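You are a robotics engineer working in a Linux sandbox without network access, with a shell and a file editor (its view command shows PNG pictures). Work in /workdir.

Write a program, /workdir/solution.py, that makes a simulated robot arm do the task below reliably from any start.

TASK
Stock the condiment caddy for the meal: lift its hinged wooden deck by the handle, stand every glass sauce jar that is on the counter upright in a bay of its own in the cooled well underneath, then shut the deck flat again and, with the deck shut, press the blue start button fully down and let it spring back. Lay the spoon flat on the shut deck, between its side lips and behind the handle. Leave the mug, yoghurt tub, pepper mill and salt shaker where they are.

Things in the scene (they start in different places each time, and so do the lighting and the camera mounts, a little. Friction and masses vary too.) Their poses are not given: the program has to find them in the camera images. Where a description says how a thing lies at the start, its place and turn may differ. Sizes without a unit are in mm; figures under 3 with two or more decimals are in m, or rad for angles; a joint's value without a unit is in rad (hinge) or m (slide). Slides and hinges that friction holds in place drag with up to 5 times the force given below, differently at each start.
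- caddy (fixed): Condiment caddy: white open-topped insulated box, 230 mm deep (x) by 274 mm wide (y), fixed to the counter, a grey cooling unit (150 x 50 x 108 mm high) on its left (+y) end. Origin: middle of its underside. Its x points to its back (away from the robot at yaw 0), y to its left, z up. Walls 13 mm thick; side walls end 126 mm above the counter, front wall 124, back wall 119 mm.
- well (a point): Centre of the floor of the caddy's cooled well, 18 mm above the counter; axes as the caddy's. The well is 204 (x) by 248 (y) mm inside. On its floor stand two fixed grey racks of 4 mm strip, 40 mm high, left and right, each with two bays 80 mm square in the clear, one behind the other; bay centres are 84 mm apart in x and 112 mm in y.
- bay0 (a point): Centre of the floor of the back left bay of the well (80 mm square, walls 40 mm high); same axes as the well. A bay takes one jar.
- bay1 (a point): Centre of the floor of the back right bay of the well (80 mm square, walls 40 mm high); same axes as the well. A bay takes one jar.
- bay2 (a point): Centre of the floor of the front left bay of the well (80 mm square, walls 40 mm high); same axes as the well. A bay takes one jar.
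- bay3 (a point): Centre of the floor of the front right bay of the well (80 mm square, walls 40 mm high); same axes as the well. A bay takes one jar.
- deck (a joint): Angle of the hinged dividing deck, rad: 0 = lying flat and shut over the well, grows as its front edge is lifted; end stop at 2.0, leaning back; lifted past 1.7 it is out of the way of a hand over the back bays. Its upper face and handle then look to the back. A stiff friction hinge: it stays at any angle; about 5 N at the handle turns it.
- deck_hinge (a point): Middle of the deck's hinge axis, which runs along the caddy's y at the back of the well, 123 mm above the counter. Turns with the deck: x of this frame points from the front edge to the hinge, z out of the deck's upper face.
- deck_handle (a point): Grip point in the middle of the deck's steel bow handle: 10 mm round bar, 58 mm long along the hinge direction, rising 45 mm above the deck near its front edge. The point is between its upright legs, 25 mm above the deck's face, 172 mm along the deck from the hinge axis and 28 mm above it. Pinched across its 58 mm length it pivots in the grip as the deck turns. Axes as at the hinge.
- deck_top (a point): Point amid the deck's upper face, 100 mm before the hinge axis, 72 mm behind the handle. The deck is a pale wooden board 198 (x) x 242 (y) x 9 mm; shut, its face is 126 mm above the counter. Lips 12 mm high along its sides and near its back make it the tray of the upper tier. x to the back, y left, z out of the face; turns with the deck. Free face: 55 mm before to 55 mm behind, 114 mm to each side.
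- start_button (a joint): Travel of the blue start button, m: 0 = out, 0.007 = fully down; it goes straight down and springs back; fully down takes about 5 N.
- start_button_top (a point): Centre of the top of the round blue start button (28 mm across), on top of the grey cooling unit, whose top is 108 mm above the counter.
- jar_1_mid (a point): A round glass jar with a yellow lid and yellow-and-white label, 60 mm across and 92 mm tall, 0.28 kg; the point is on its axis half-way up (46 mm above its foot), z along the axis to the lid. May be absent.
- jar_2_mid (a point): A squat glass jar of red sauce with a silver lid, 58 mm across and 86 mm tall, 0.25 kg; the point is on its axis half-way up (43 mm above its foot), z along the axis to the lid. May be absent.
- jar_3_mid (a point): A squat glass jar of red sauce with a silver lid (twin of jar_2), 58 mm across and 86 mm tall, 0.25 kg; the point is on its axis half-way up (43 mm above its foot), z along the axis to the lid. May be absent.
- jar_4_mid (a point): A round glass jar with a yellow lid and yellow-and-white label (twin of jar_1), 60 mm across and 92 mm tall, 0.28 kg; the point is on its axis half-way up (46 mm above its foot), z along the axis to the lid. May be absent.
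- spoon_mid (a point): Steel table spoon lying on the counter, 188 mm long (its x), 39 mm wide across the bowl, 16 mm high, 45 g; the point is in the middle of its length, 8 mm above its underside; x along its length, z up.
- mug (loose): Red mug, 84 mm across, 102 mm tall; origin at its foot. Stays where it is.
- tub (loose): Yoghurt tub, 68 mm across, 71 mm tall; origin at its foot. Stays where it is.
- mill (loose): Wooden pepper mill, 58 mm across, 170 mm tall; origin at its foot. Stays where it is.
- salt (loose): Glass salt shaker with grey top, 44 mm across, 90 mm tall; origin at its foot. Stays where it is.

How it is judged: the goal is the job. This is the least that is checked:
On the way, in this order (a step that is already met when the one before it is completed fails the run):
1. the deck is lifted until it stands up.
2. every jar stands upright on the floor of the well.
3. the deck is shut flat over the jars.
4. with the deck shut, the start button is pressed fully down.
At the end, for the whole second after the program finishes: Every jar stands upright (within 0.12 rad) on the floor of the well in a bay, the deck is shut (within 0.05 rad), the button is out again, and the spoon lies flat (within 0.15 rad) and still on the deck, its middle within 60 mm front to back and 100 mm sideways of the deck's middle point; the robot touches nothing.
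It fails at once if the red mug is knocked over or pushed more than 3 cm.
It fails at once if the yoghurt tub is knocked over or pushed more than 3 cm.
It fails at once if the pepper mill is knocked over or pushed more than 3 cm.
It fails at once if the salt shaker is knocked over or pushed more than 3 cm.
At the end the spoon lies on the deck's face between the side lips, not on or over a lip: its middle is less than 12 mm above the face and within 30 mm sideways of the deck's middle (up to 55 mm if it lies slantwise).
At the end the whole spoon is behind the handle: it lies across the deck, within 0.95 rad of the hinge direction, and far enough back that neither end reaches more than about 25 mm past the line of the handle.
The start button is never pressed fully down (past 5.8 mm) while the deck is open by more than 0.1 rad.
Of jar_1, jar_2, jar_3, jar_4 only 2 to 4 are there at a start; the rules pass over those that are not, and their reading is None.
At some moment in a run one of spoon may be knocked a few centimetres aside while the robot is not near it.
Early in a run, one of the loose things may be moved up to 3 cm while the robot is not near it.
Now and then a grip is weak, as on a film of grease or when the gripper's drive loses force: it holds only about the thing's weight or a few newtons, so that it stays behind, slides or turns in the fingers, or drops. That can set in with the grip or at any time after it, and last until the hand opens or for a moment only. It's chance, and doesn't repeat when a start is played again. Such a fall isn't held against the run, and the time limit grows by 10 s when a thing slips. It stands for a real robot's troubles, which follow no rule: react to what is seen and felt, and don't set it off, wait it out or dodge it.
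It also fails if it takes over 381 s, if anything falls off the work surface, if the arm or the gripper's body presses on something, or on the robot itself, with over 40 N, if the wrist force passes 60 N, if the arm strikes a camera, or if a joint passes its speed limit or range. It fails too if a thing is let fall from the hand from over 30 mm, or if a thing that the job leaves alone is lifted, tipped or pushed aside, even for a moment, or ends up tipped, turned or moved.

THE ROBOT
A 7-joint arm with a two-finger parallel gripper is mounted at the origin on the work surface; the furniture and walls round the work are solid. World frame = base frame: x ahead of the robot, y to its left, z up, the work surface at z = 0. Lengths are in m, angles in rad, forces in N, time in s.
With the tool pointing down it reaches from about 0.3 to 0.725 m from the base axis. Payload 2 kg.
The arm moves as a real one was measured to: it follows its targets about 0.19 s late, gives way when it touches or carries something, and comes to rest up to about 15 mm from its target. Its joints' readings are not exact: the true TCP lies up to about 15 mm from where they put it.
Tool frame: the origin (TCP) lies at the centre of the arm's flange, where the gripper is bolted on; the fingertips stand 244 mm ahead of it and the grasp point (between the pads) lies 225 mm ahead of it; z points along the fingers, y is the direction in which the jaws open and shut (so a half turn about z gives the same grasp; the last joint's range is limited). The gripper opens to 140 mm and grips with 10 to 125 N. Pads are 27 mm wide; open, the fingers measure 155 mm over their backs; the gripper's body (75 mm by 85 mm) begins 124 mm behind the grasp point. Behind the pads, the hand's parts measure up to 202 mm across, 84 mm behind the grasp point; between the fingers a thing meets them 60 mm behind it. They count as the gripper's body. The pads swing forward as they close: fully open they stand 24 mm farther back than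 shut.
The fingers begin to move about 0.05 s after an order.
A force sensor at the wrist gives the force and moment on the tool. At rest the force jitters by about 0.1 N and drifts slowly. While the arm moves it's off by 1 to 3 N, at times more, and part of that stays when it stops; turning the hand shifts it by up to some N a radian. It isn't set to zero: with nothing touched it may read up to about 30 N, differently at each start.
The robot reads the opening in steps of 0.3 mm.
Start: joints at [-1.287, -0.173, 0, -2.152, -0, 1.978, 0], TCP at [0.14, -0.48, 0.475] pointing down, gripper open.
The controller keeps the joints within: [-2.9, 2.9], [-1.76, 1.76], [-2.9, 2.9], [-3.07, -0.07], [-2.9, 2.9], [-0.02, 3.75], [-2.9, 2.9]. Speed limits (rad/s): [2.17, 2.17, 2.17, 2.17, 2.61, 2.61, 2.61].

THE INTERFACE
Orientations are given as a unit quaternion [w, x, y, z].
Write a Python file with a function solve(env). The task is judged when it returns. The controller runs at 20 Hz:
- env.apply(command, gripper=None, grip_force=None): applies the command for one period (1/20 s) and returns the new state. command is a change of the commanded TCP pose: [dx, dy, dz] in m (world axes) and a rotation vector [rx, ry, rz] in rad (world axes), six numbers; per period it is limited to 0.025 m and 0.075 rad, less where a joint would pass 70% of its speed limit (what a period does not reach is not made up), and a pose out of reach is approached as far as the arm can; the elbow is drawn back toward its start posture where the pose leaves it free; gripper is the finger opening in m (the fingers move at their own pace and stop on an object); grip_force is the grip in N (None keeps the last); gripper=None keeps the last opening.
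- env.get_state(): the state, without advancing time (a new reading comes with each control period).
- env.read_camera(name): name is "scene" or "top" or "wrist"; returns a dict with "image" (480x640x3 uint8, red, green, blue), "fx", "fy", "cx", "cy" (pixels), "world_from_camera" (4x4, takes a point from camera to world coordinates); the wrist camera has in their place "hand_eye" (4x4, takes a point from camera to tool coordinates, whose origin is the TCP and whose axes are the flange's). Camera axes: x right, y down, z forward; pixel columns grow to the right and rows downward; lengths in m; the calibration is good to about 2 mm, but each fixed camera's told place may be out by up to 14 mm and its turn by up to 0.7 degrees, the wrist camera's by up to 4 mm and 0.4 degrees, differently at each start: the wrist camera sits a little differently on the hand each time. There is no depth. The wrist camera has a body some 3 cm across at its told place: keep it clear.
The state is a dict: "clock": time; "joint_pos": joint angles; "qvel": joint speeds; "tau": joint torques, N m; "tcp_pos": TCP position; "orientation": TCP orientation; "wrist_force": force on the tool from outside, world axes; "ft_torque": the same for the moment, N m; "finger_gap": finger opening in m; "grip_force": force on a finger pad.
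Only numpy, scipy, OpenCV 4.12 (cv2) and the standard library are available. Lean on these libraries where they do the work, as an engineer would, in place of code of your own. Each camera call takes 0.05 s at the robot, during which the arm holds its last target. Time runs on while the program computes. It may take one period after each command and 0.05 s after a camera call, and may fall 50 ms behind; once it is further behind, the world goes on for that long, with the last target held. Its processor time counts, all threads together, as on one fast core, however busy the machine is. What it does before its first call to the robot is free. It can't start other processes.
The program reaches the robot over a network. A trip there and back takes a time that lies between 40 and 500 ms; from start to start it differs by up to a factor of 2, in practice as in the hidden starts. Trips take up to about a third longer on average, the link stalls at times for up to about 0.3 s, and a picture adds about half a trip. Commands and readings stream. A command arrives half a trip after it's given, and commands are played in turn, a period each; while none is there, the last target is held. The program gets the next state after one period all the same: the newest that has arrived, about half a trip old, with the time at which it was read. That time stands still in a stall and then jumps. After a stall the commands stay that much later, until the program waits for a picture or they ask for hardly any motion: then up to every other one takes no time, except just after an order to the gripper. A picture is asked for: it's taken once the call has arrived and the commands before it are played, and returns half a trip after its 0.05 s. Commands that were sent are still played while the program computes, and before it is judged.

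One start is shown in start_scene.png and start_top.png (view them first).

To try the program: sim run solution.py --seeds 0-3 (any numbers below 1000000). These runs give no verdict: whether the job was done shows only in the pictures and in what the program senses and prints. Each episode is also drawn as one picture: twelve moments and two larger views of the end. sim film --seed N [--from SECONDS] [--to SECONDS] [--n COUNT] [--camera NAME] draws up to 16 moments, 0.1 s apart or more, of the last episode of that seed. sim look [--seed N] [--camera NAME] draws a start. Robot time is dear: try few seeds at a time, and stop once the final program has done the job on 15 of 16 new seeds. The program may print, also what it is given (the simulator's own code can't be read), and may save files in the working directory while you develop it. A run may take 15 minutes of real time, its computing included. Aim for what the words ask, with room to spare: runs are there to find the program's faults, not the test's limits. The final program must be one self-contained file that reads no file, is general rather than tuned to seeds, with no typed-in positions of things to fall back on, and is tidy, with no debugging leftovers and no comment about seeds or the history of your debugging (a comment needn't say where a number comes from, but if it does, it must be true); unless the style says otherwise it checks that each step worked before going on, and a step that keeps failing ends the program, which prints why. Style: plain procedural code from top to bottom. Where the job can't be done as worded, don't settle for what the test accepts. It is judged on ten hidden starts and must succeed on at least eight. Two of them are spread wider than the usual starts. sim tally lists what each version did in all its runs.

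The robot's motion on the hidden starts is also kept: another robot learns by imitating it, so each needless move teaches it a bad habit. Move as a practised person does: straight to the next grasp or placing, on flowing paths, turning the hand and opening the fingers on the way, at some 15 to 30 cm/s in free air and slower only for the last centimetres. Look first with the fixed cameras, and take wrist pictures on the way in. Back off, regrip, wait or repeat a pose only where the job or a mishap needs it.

View /workdir/start_scene.png

View /workdir/start_top.png

```bash
cd /workdir; ls -la; sim --help; sim run --help; sim look --help; sim film --help; nproc; python3 -V
```

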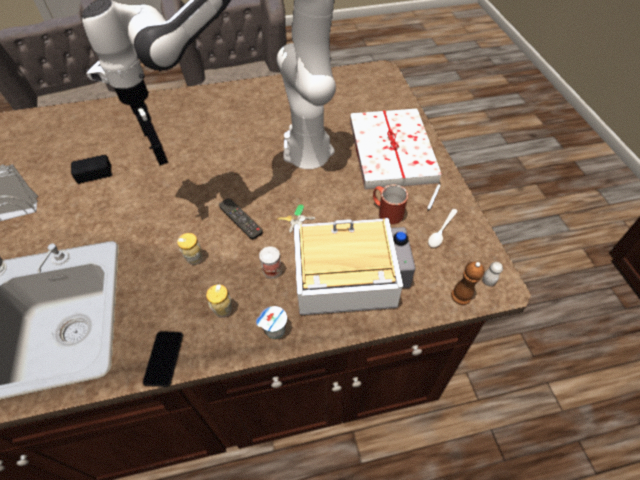

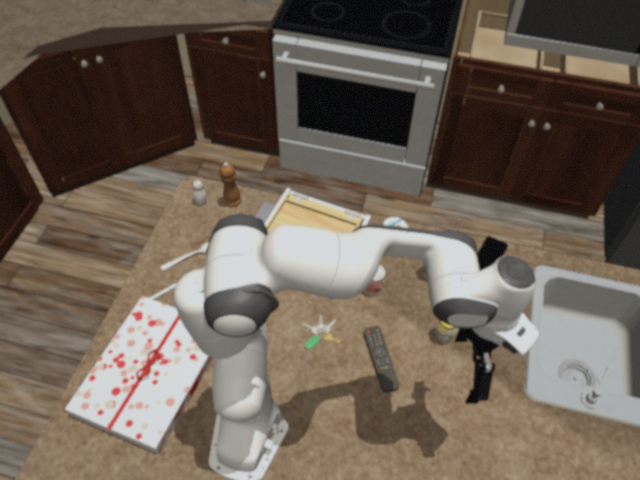

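```text
total 960
drwxr-xr-x  3 agent agent   4096 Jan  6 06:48 .
drwxr-xr-x 23 root  root    4096 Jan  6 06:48 ..
drwxr-xr-x  2 agent agent   4096 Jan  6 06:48 pics
-rw-r--r--  1 agent agent 520371 Jan  1  1970 start_scene.png
-rw-r--r--  1 agent agent 445296 Jan  1  1970 start_top.png
usage: sim [-h] {run,look,film,tally} ...

positional arguments:
  {run,look,film,tally}

options:
  -h, --help            show this help message and exit
usage: sim run [-h] [--seeds SEEDS] [--film] program

positional arguments:
  program

options:
  -h, --help     show this help message and exit
  --seeds SEEDS
  --film
usage: sim look [-h] [--seed SEED] [--camera CAMERA]

options:
  -h, --help       show this help message and exit
  --seed SEED
  --camera CAMERA
usage: sim film [-h] [--seed SEED] [--from START] [--to STOP] [--n N]
                [--camera CAMERA]

options:
  -h, --help       show this help message and exit
  --seed SEED
  --from START
  --to STOP
  --n N
  --camera CAMERA
4
Python 3.13.15
```

```bash
cd /workdir; for s in 0 1 2 3 4 5; do sim look --seed $s; done; sim look --seed 0 --camera wrist; ls pics; sim tally; python3 -c "import matplotlib" ; pip list 2>/dev/null
```

```text
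picture: /workdir/pics/look_1.png
picture: /workdir/pics/look_2.png
picture: /workdir/pics/look_3.png
picture: /workdir/pics/look_4.png
picture: /workdir/pics/look_5.png
picture: /workdir/pics/look_6.png
picture: /workdir/pics/look_7.png
look_1.png
look_2.png
look_3.png
look_4.png
look_5.png
look_6.png
look_7.png
no runs yet
Traceback (most recent call last):
  File "<string>", line 1, in <module>
    import matplotlib
ModuleNotFoundError: No module named 'matplotlib'
```

```bash
cd /workdir; python3 -c "
import cv2,numpy as np
ims=[cv2.imread(f'pics/look_{i}.png') for i in range(1,8)]
print([i.shape for i in ims])
cv2.imwrite('m.png',np.vstack([np.hstack(ims[0:2]),np.hstack(ims[2:4]),np.hstack(ims[4:6])]))
"
```

View /workdir/m.png

View /workdir/pics/look_7.png

```text
[(480, 640, 3), (480, 640, 3), (480, 640, 3), (480, 640, 3), (480, 640, 3), (480, 640, 3), (480, 640, 3)]
```

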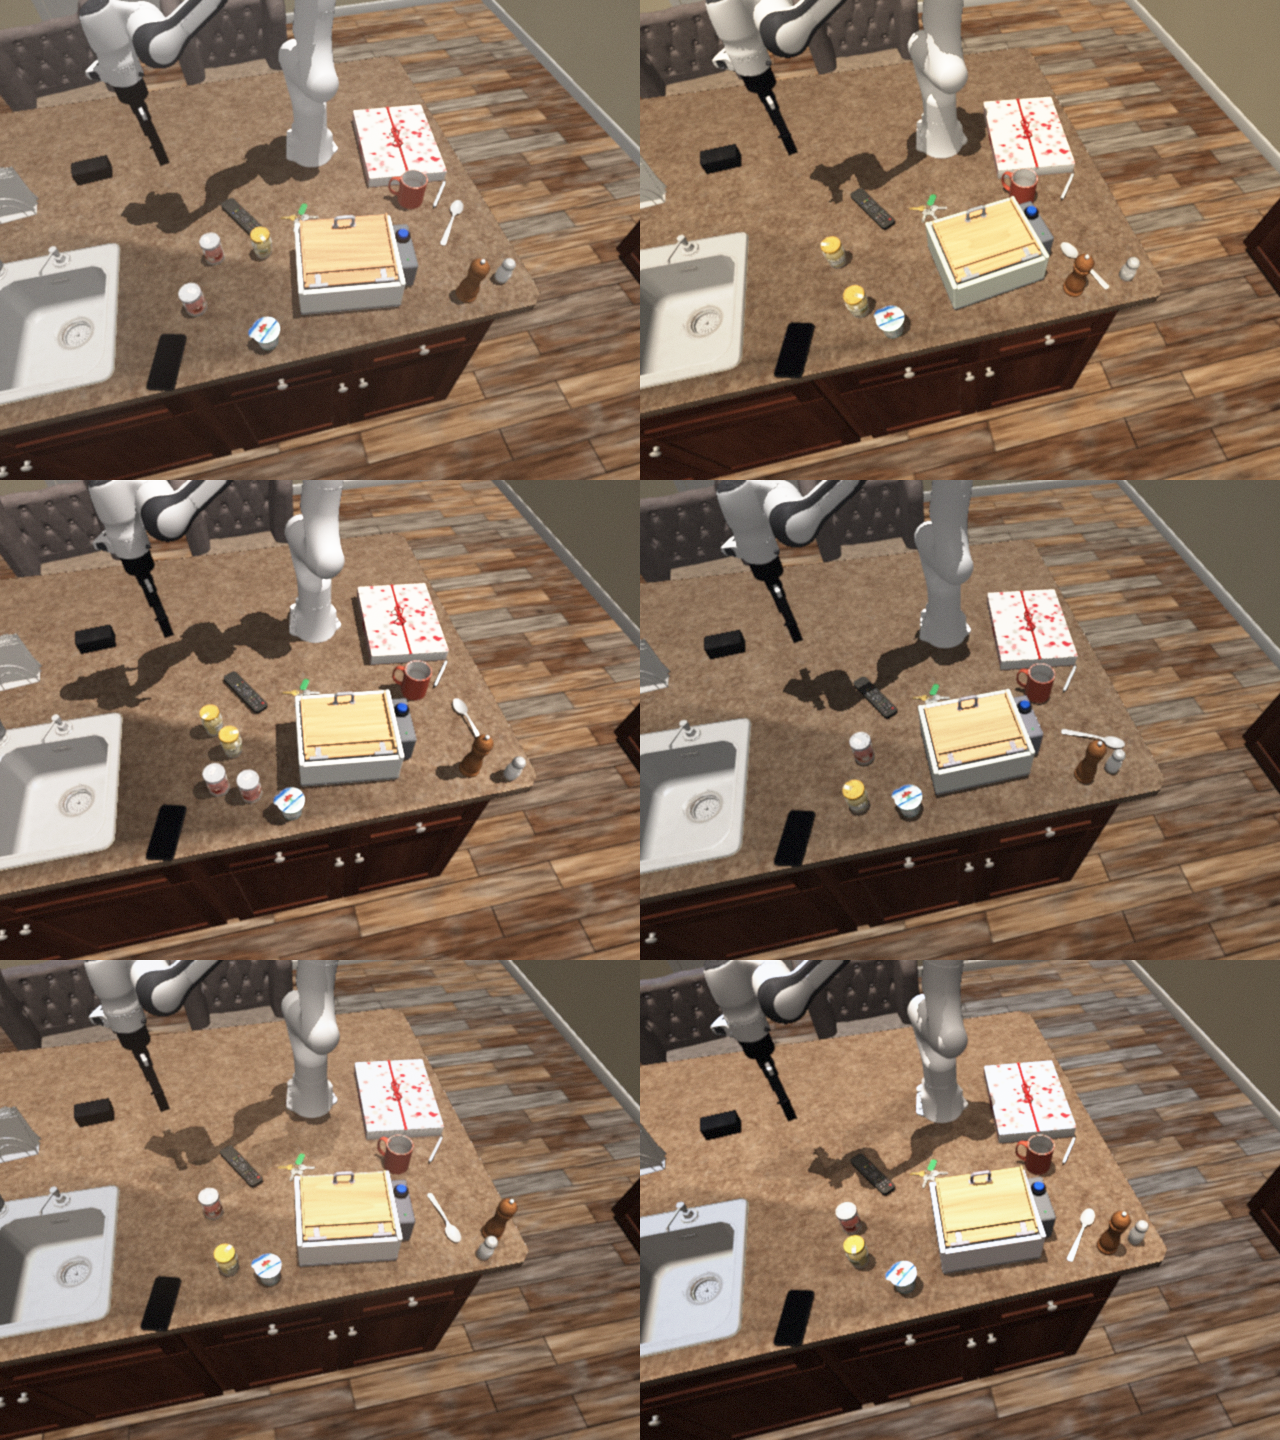

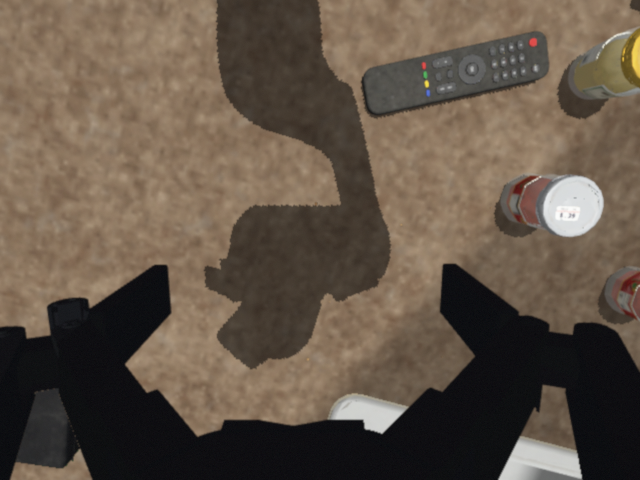

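```bash
cd /workdir; mkdir -p d; cat > dump.py <<'E'
import numpy as np, pickle, time, os
def solve(env):
    s=env.get_state()
    out={'s':s}
    for n in ('scene','top','wrist'):
        out[n]=env.read_camera(n)
    out['s2']=env.get_state()
    k=len([f for f in os.listdir('/workdir/d') if f.startswith('st')])
    pickle.dump(out,open(f'/workdir/d/st{time.time():.3f}.pkl','wb'))
    np.set_printoptions(precision=4,suppress=True)
    print(s, out['s2']['clock'])
    for n in ('scene','top','wrist'):
        print(n,{k:v for k,v in out[n].items() if k!='image'})
E
time sim run dump.py --seeds 0-1; ls d
```

```text
seed 0: ran (2.55 s)
  peaks (forces smoothed over 0.04 s; joint_speed as a share of its limit): {'wrist_N': 0.05, 'joint_speed': 0.0}
  printed:
    {'clock': 0.0, 'joint_pos': array([-1.287 , -0.1742,  0.0002, -2.151 , -0.    ,  1.9786,  0.    ]), 'qvel': array([-0.0022, -0.0017, -0.0022, -0.0004,  0.0005,  0.0033,  0.0005]), 'tau': array([ -0.0507, -25.1987,  -0.22  ,  23.6713,   0.652 ,   2.4753,
            -0.0346]), 'tcp_pos': array([ 0.1401, -0.48  ,  0.4759]), 'orientation': array([ 0.0006,  0.8001, -0.5999,  0.0007]), 'wrist_force': array([  7.2818,  13.9714, -23.4005]), 'ft_torque': array([ 0.4564, -0.0145,  0.1316]), 'grip_force': 0.0, 'finger_gap': 0.139988} 1.125
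    scene {'fx': 450.7707004004337, 'fy': 450.7707004004337, 'cx': 326.1681668993126, 'cy': 237.05390644603406, 'world_from_camera': array([[ 0.2398,  0.7661, -0.5963,  1.209 ],
           [ 0.9708, -0.1945,  0.1405, -0.2268],
           [-0.0084, -0.6126, -0.7904,  1.1202],
           [ 0.    ,  0.    ,  0.    ,  1.    ]])}
    top {'fx': 613.842081107329, 'fy': 613.842081107329, 'cx': 321.652935180581, 'cy': 244.9655978923299, 'world_from_camera': array([[ 0.2217, -0.7794,  0.586 , -0.5082],
           [-0.9751, -0.1786,  0.1314, -0.2651],
           [ 0.0022, -0.6006, -0.7996,  1.5189],
           [ 0.    ,  0.    ,  0.    ,  1.    ]])}
    wrist {'fx': 402.63791762284865, 'fy': 402.63791762284865, 'cx': 316.1348594354729, 'cy': 235.97901734811734, 'hand_eye': array([[-0.0002,  0.9805,  0.1963, -0.0654],
           [-1.    , -0.0004,  0.0007, -0.0061],
           [ 0.0008, -0.1963,  0.9805,  0.0209],
           [ 0.    ,  0.    ,  0.    ,  1.    ]])}
seed 1: ran (2.35 s)
  peaks (forces smoothed over 0.04 s; joint_speed as a share of its limit): {'wrist_N': 0.05, 'joint_speed': 0.0}
  printed:
    {'clock': 0.0, 'joint_pos': array([-1.287 , -0.1742,  0.0002, -2.151 ,  0.    ,  1.9786, -0.    ]), 'qvel': array([-0.0019, -0.0009,  0.0021,  0.0016,  0.0008,  0.0016,  0.0011]), 'tau': array([ -0.0474, -25.1743,  -0.2083,  23.7003,   0.6737,   2.4846,
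            -0.035 ]), 'tcp_pos': array([ 0.1401, -0.48  ,  0.4759]), 'orientation': array([ 0.0006,  0.8001, -0.5999,  0.0007]), 'wrist_force': array([  2.0739, -13.3365,  -6.0346]), 'ft_torque': array([ 0.0312, -0.0184,  0.0358]), 'grip_force': 0.0, 'finger_gap': 0.139988} 0.95
    scene {'fx': 450.7707004004337, 'fy': 450.7707004004337, 'cx': 326.1681668993126, 'cy': 237.05390644603406, 'world_from_camera': array([[ 0.2318,  0.787 , -0.5718,  1.2286],
           [ 0.9727, -0.1839,  0.1412, -0.2061],
           [ 0.0059, -0.589 , -0.8081,  1.1152],
           [ 0.    ,  0.    ,  0.    ,  1.    ]])}
    top {'fx': 613.842081107329, 'fy': 613.842081107329, 'cx': 321.652935180581, 'cy': 244.9655978923299, 'world_from_camera': array([[ 0.2071, -0.7932,  0.5727, -0.5183],
           [-0.9781, -0.1555,  0.1382, -0.2728],
           [-0.0206, -0.5888, -0.808 ,  1.508 ],
           [ 0.    ,  0.    ,  0.    ,  1.    ]])}
    wrist {'fx': 402.63791762284865, 'fy': 402.63791762284865, 'cx': 316.1348594354729, 'cy': 235.97901734811734, 'hand_eye': array([[-0.0002,  0.9805,  0.1963, -0.0654],
           [-1.    , -0.0004,  0.0007, -0.0061],
           [ 0.0008, -0.1963,  0.9805,  0.0209],
           [ 0.    ,  0.    ,  0.    ,  1.    ]])}
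2 run
st1799218178.405.pkl
st1799218178.498.pkl

real	0m4.244s
user	0m0.022s
sys	0m0.004s
```

```bash
cd /workdir; cat > t1.py <<'E'
import pickle,glob,cv2,numpy as np
fs=sorted(glob.glob('d/st*.pkl'))
def rect(c,z,x0=0.15,x1=0.85,y0=-0.5,y1=0.6,r=0.001):
    X,Y=np.meshgrid(np.arange(x1,x0,-r),np.arange(y1,y0,-r),indexing='ij')
    P=np.stack([X,Y,X*0+z,X*0+1],-1)@np.linalg.inv(c['world_from_camera']).T
    u=c['fx']*P[...,0]/P[...,2]+c['cx'];v=c['fy']*P[...,1]/P[...,2]+c['cy']
    im=cv2.remap(c['image'][...,::-1].copy(),u.astype('f4'),v.astype('f4'),cv2.INTER_CUBIC)
    for x in np.arange(0.2,0.85,0.1):
        for y in np.arange(-0.4,0.6,0.1): cv2.circle(im,(int((y1-y)/r),int((x1-x)/r)),2,(0,255,0),-1)
    return im
d=pickle.load(open(fs[0],'rb'))
cv2.imwrite('m.png',np.vstack([rect(d['scene'],0.126),rect(d['scene'],0)]))
cv2.imwrite('m2.png',cv2.resize(d['scene']['image'][170:360,170:530,::-1],None,fx=4,fy=4,interpolation=cv2.INTER_CUBIC))
E
python3 t1.py; for s in $(seq 6 29); do sim look --seed $s >/dev/null; done; python3 -c "
import cv2,numpy as np
ims=[cv2.imread(f'pics/look_{i}.png')[140:380,140:560] for i in range(8,32)]
cv2.imwrite('m3.png',np.vstack([np.hstack(ims[i:i+4]) for i in range(0,24,4)]))
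"
```

View /workdir/m.png

View /workdir/m2.png

View /workdir/m3.png

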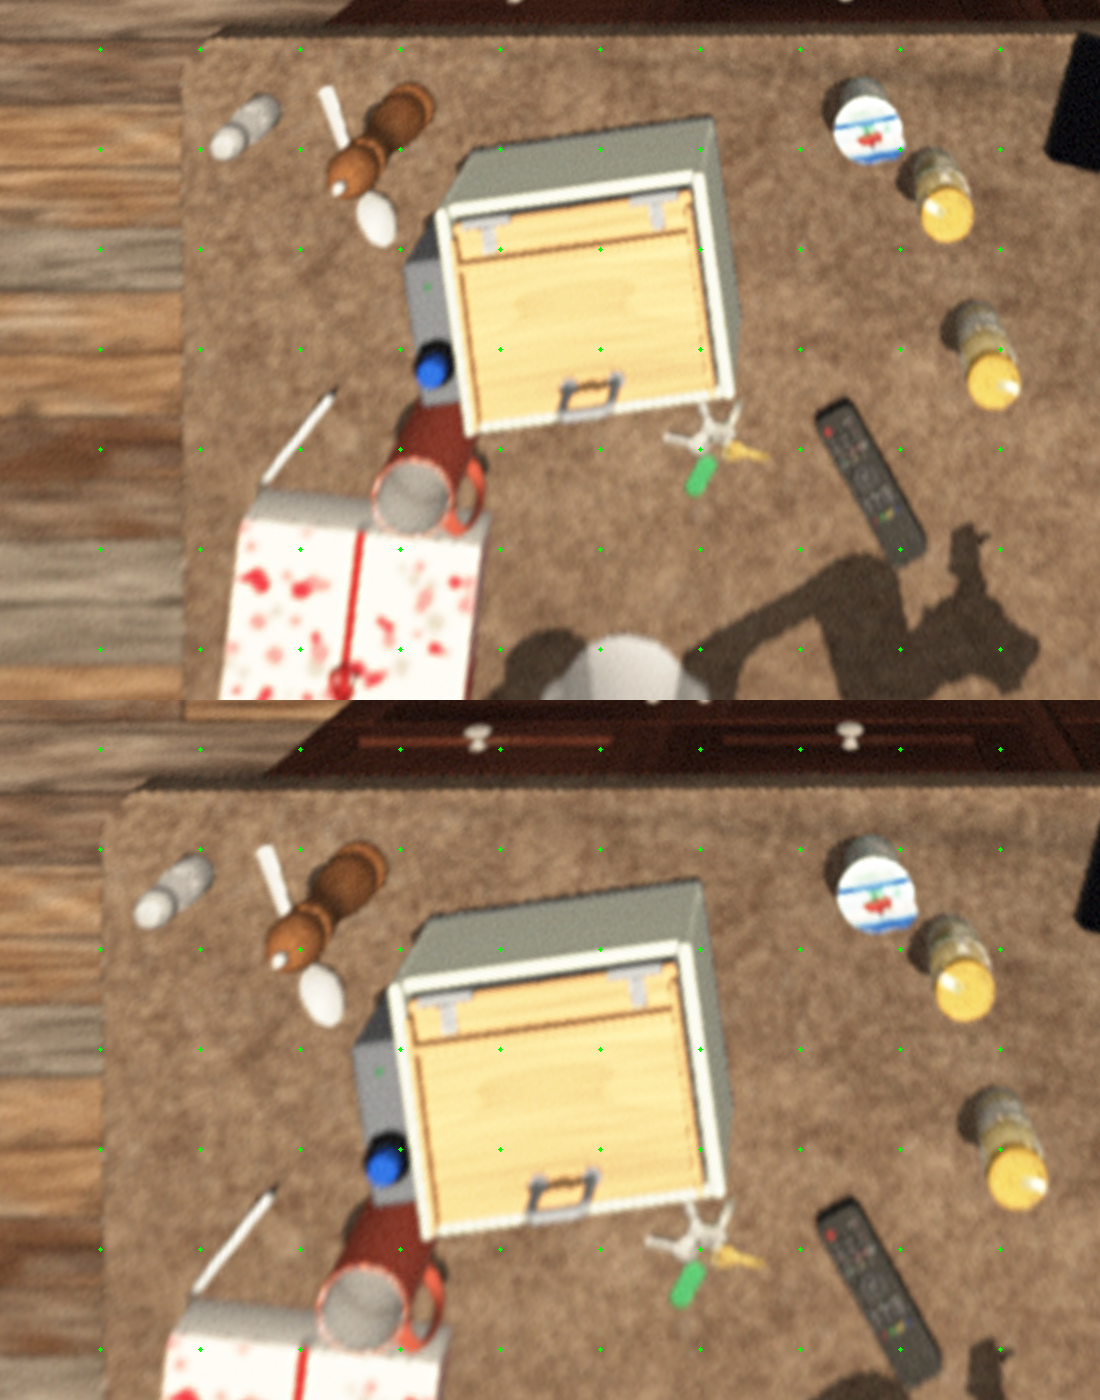

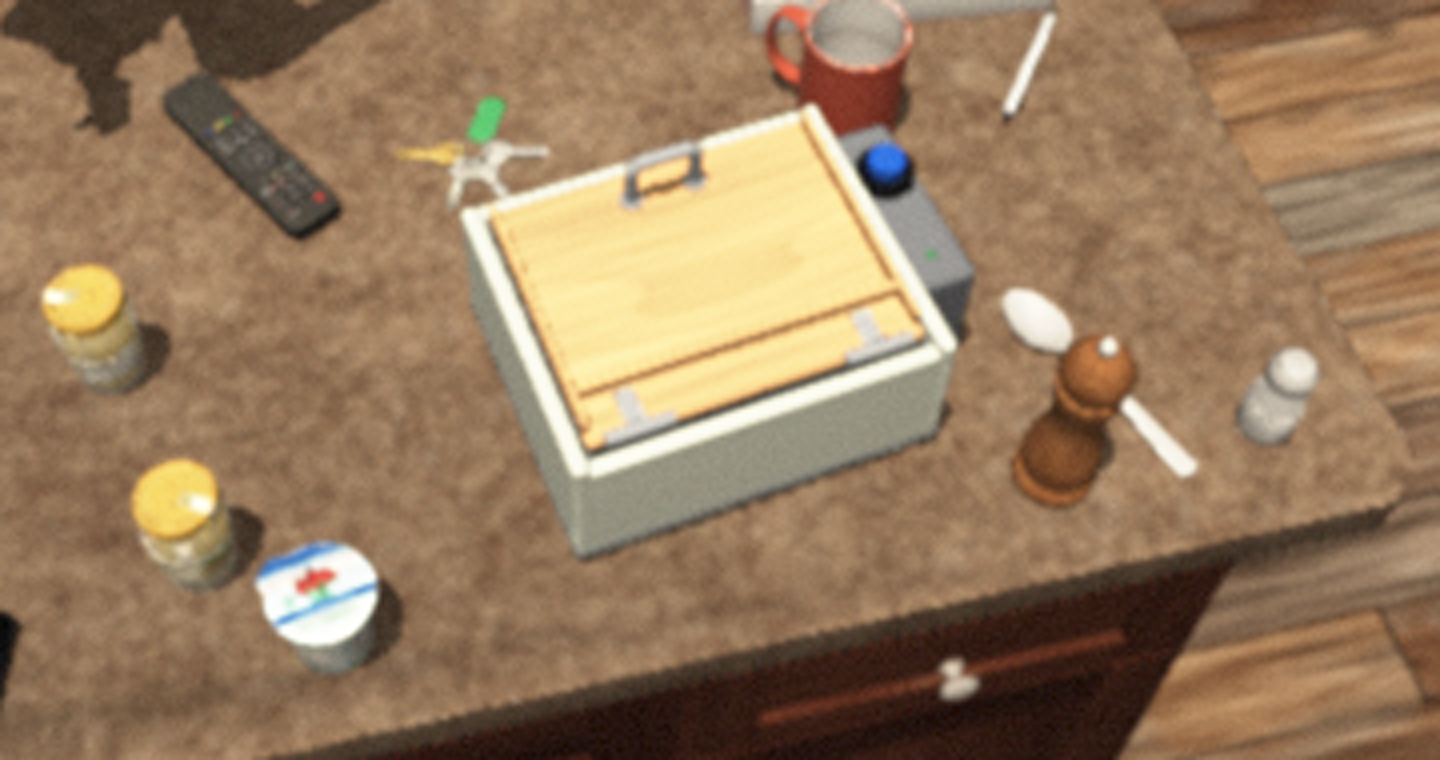

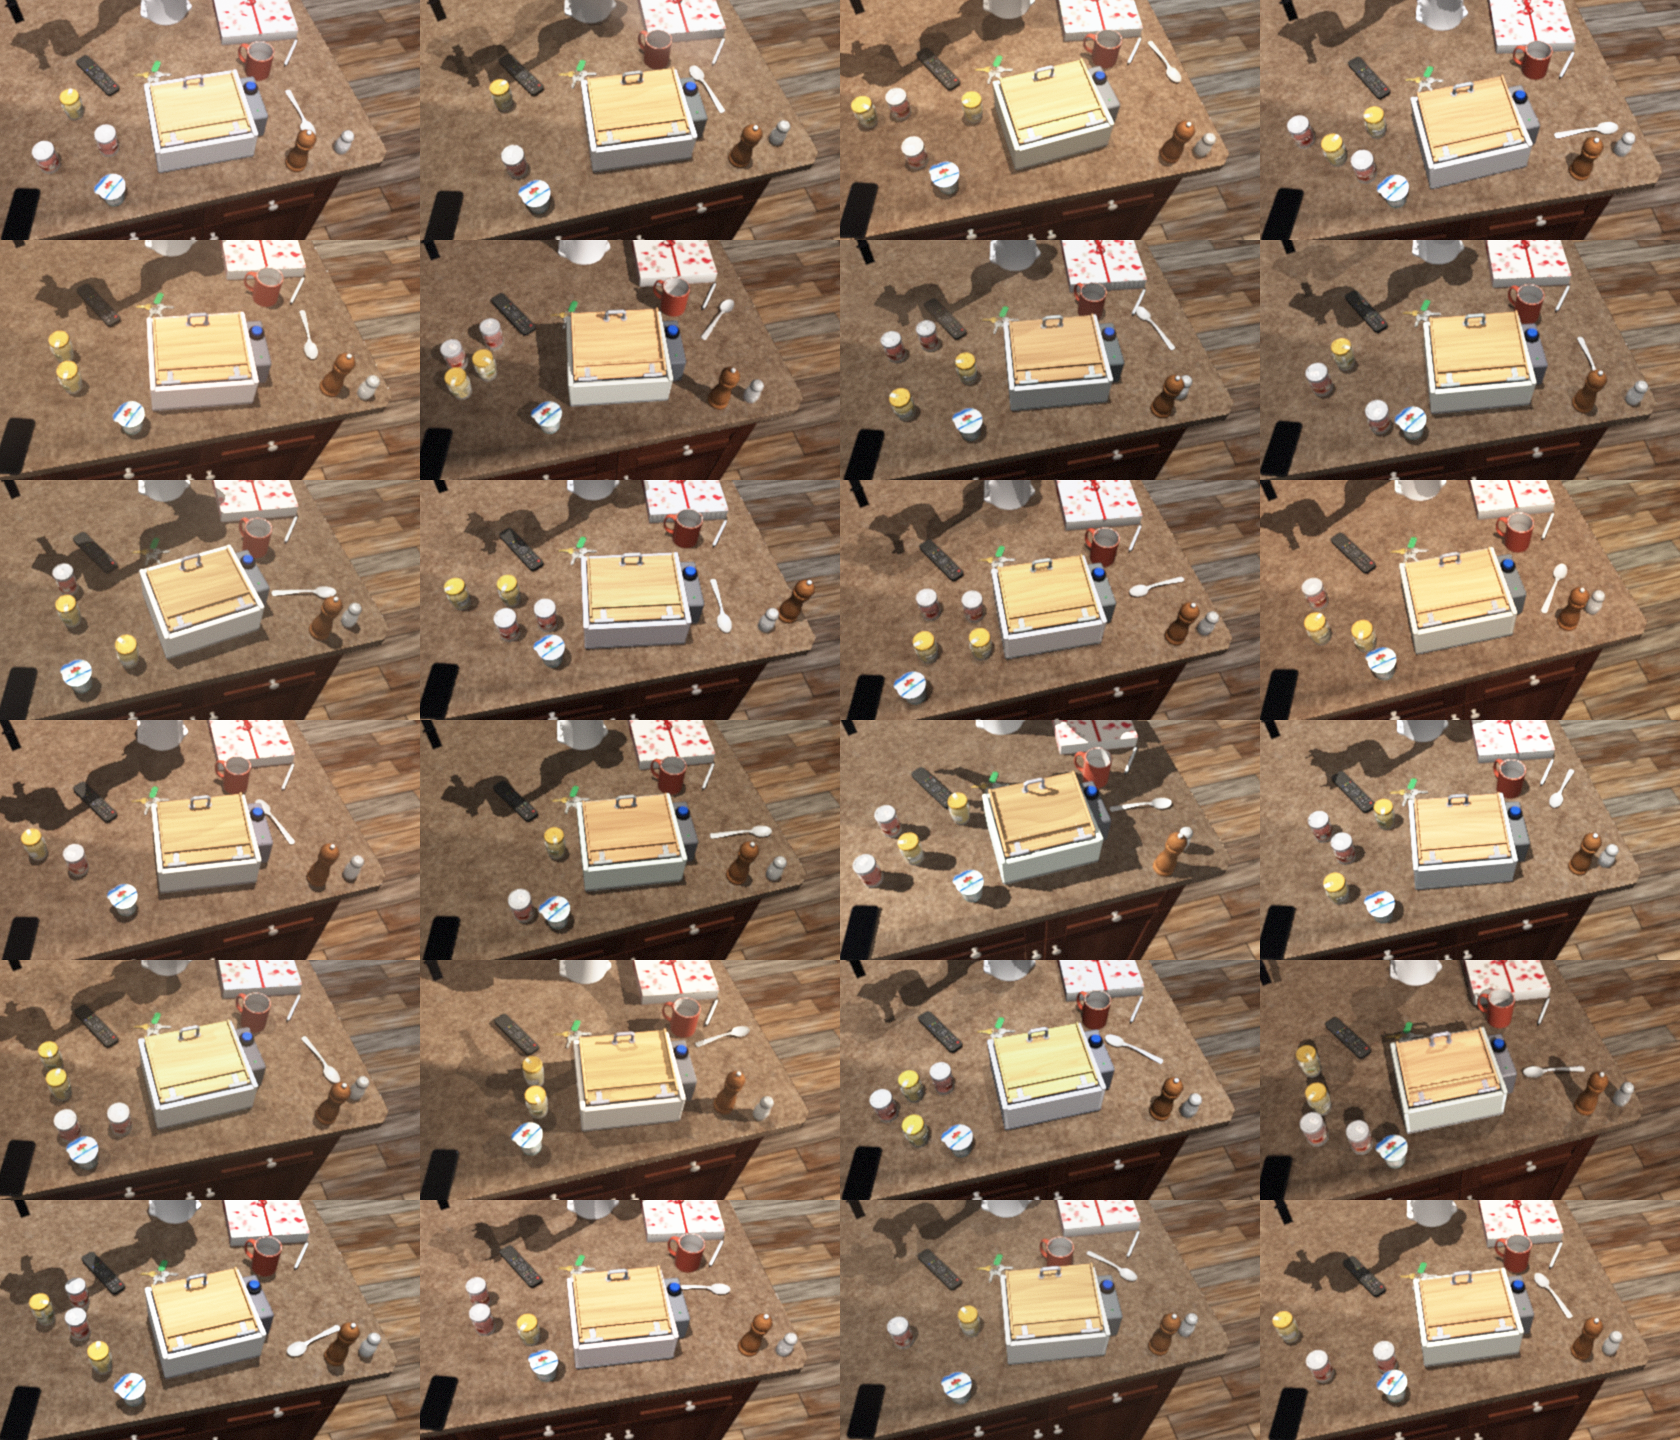

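```bash
cd /workdir; mkdir -p looks; for i in 1 2 3 4 5 6; do cp pics/look_$i.png looks/s$((i-1)).png; done; for i in $(seq 8 31); do cp pics/look_$i.png looks/s$((i-2)).png; done
cat > t2.py <<'E'
import cv2,numpy as np
rows=[]
for s in (0,1,11,14,20,23,25):
    im=cv2.imread(f'looks/s{s}.png')[140:380,140:560]
    f=np.log(cv2.GaussianBlur(im.astype('f4'),(0,0),0.7)+4)
    b,g,r=f[...,0],f[...,1],f[...,2]
    A=r-g;B=g-b;L=g
    print(s,np.median(A),np.median(B),np.median(L))
    t=lambda x,k:cv2.cvtColor(np.clip(128+k*(x-np.median(x)),0,255).astype('u1'),cv2.COLOR_GRAY2BGR)
    rows.append(np.hstack([im,t(A,300),t(B,200),t(L,100)]))
cv2.imwrite('m.png',np.vstack(rows))
E
python3 t2.py
```

View /workdir/m.png

```text
0 0.19470191 0.20807934 4.8300543
1 0.23251319 0.27358413 4.8129597
11 0.2284584 0.22835016 4.6253195
14 0.2019558 0.22490025 4.814652
20 0.19401526 0.21801662 4.8532095
23 0.22814536 0.25006223 4.8207545
25 0.23755956 0.24556565 4.575162
```

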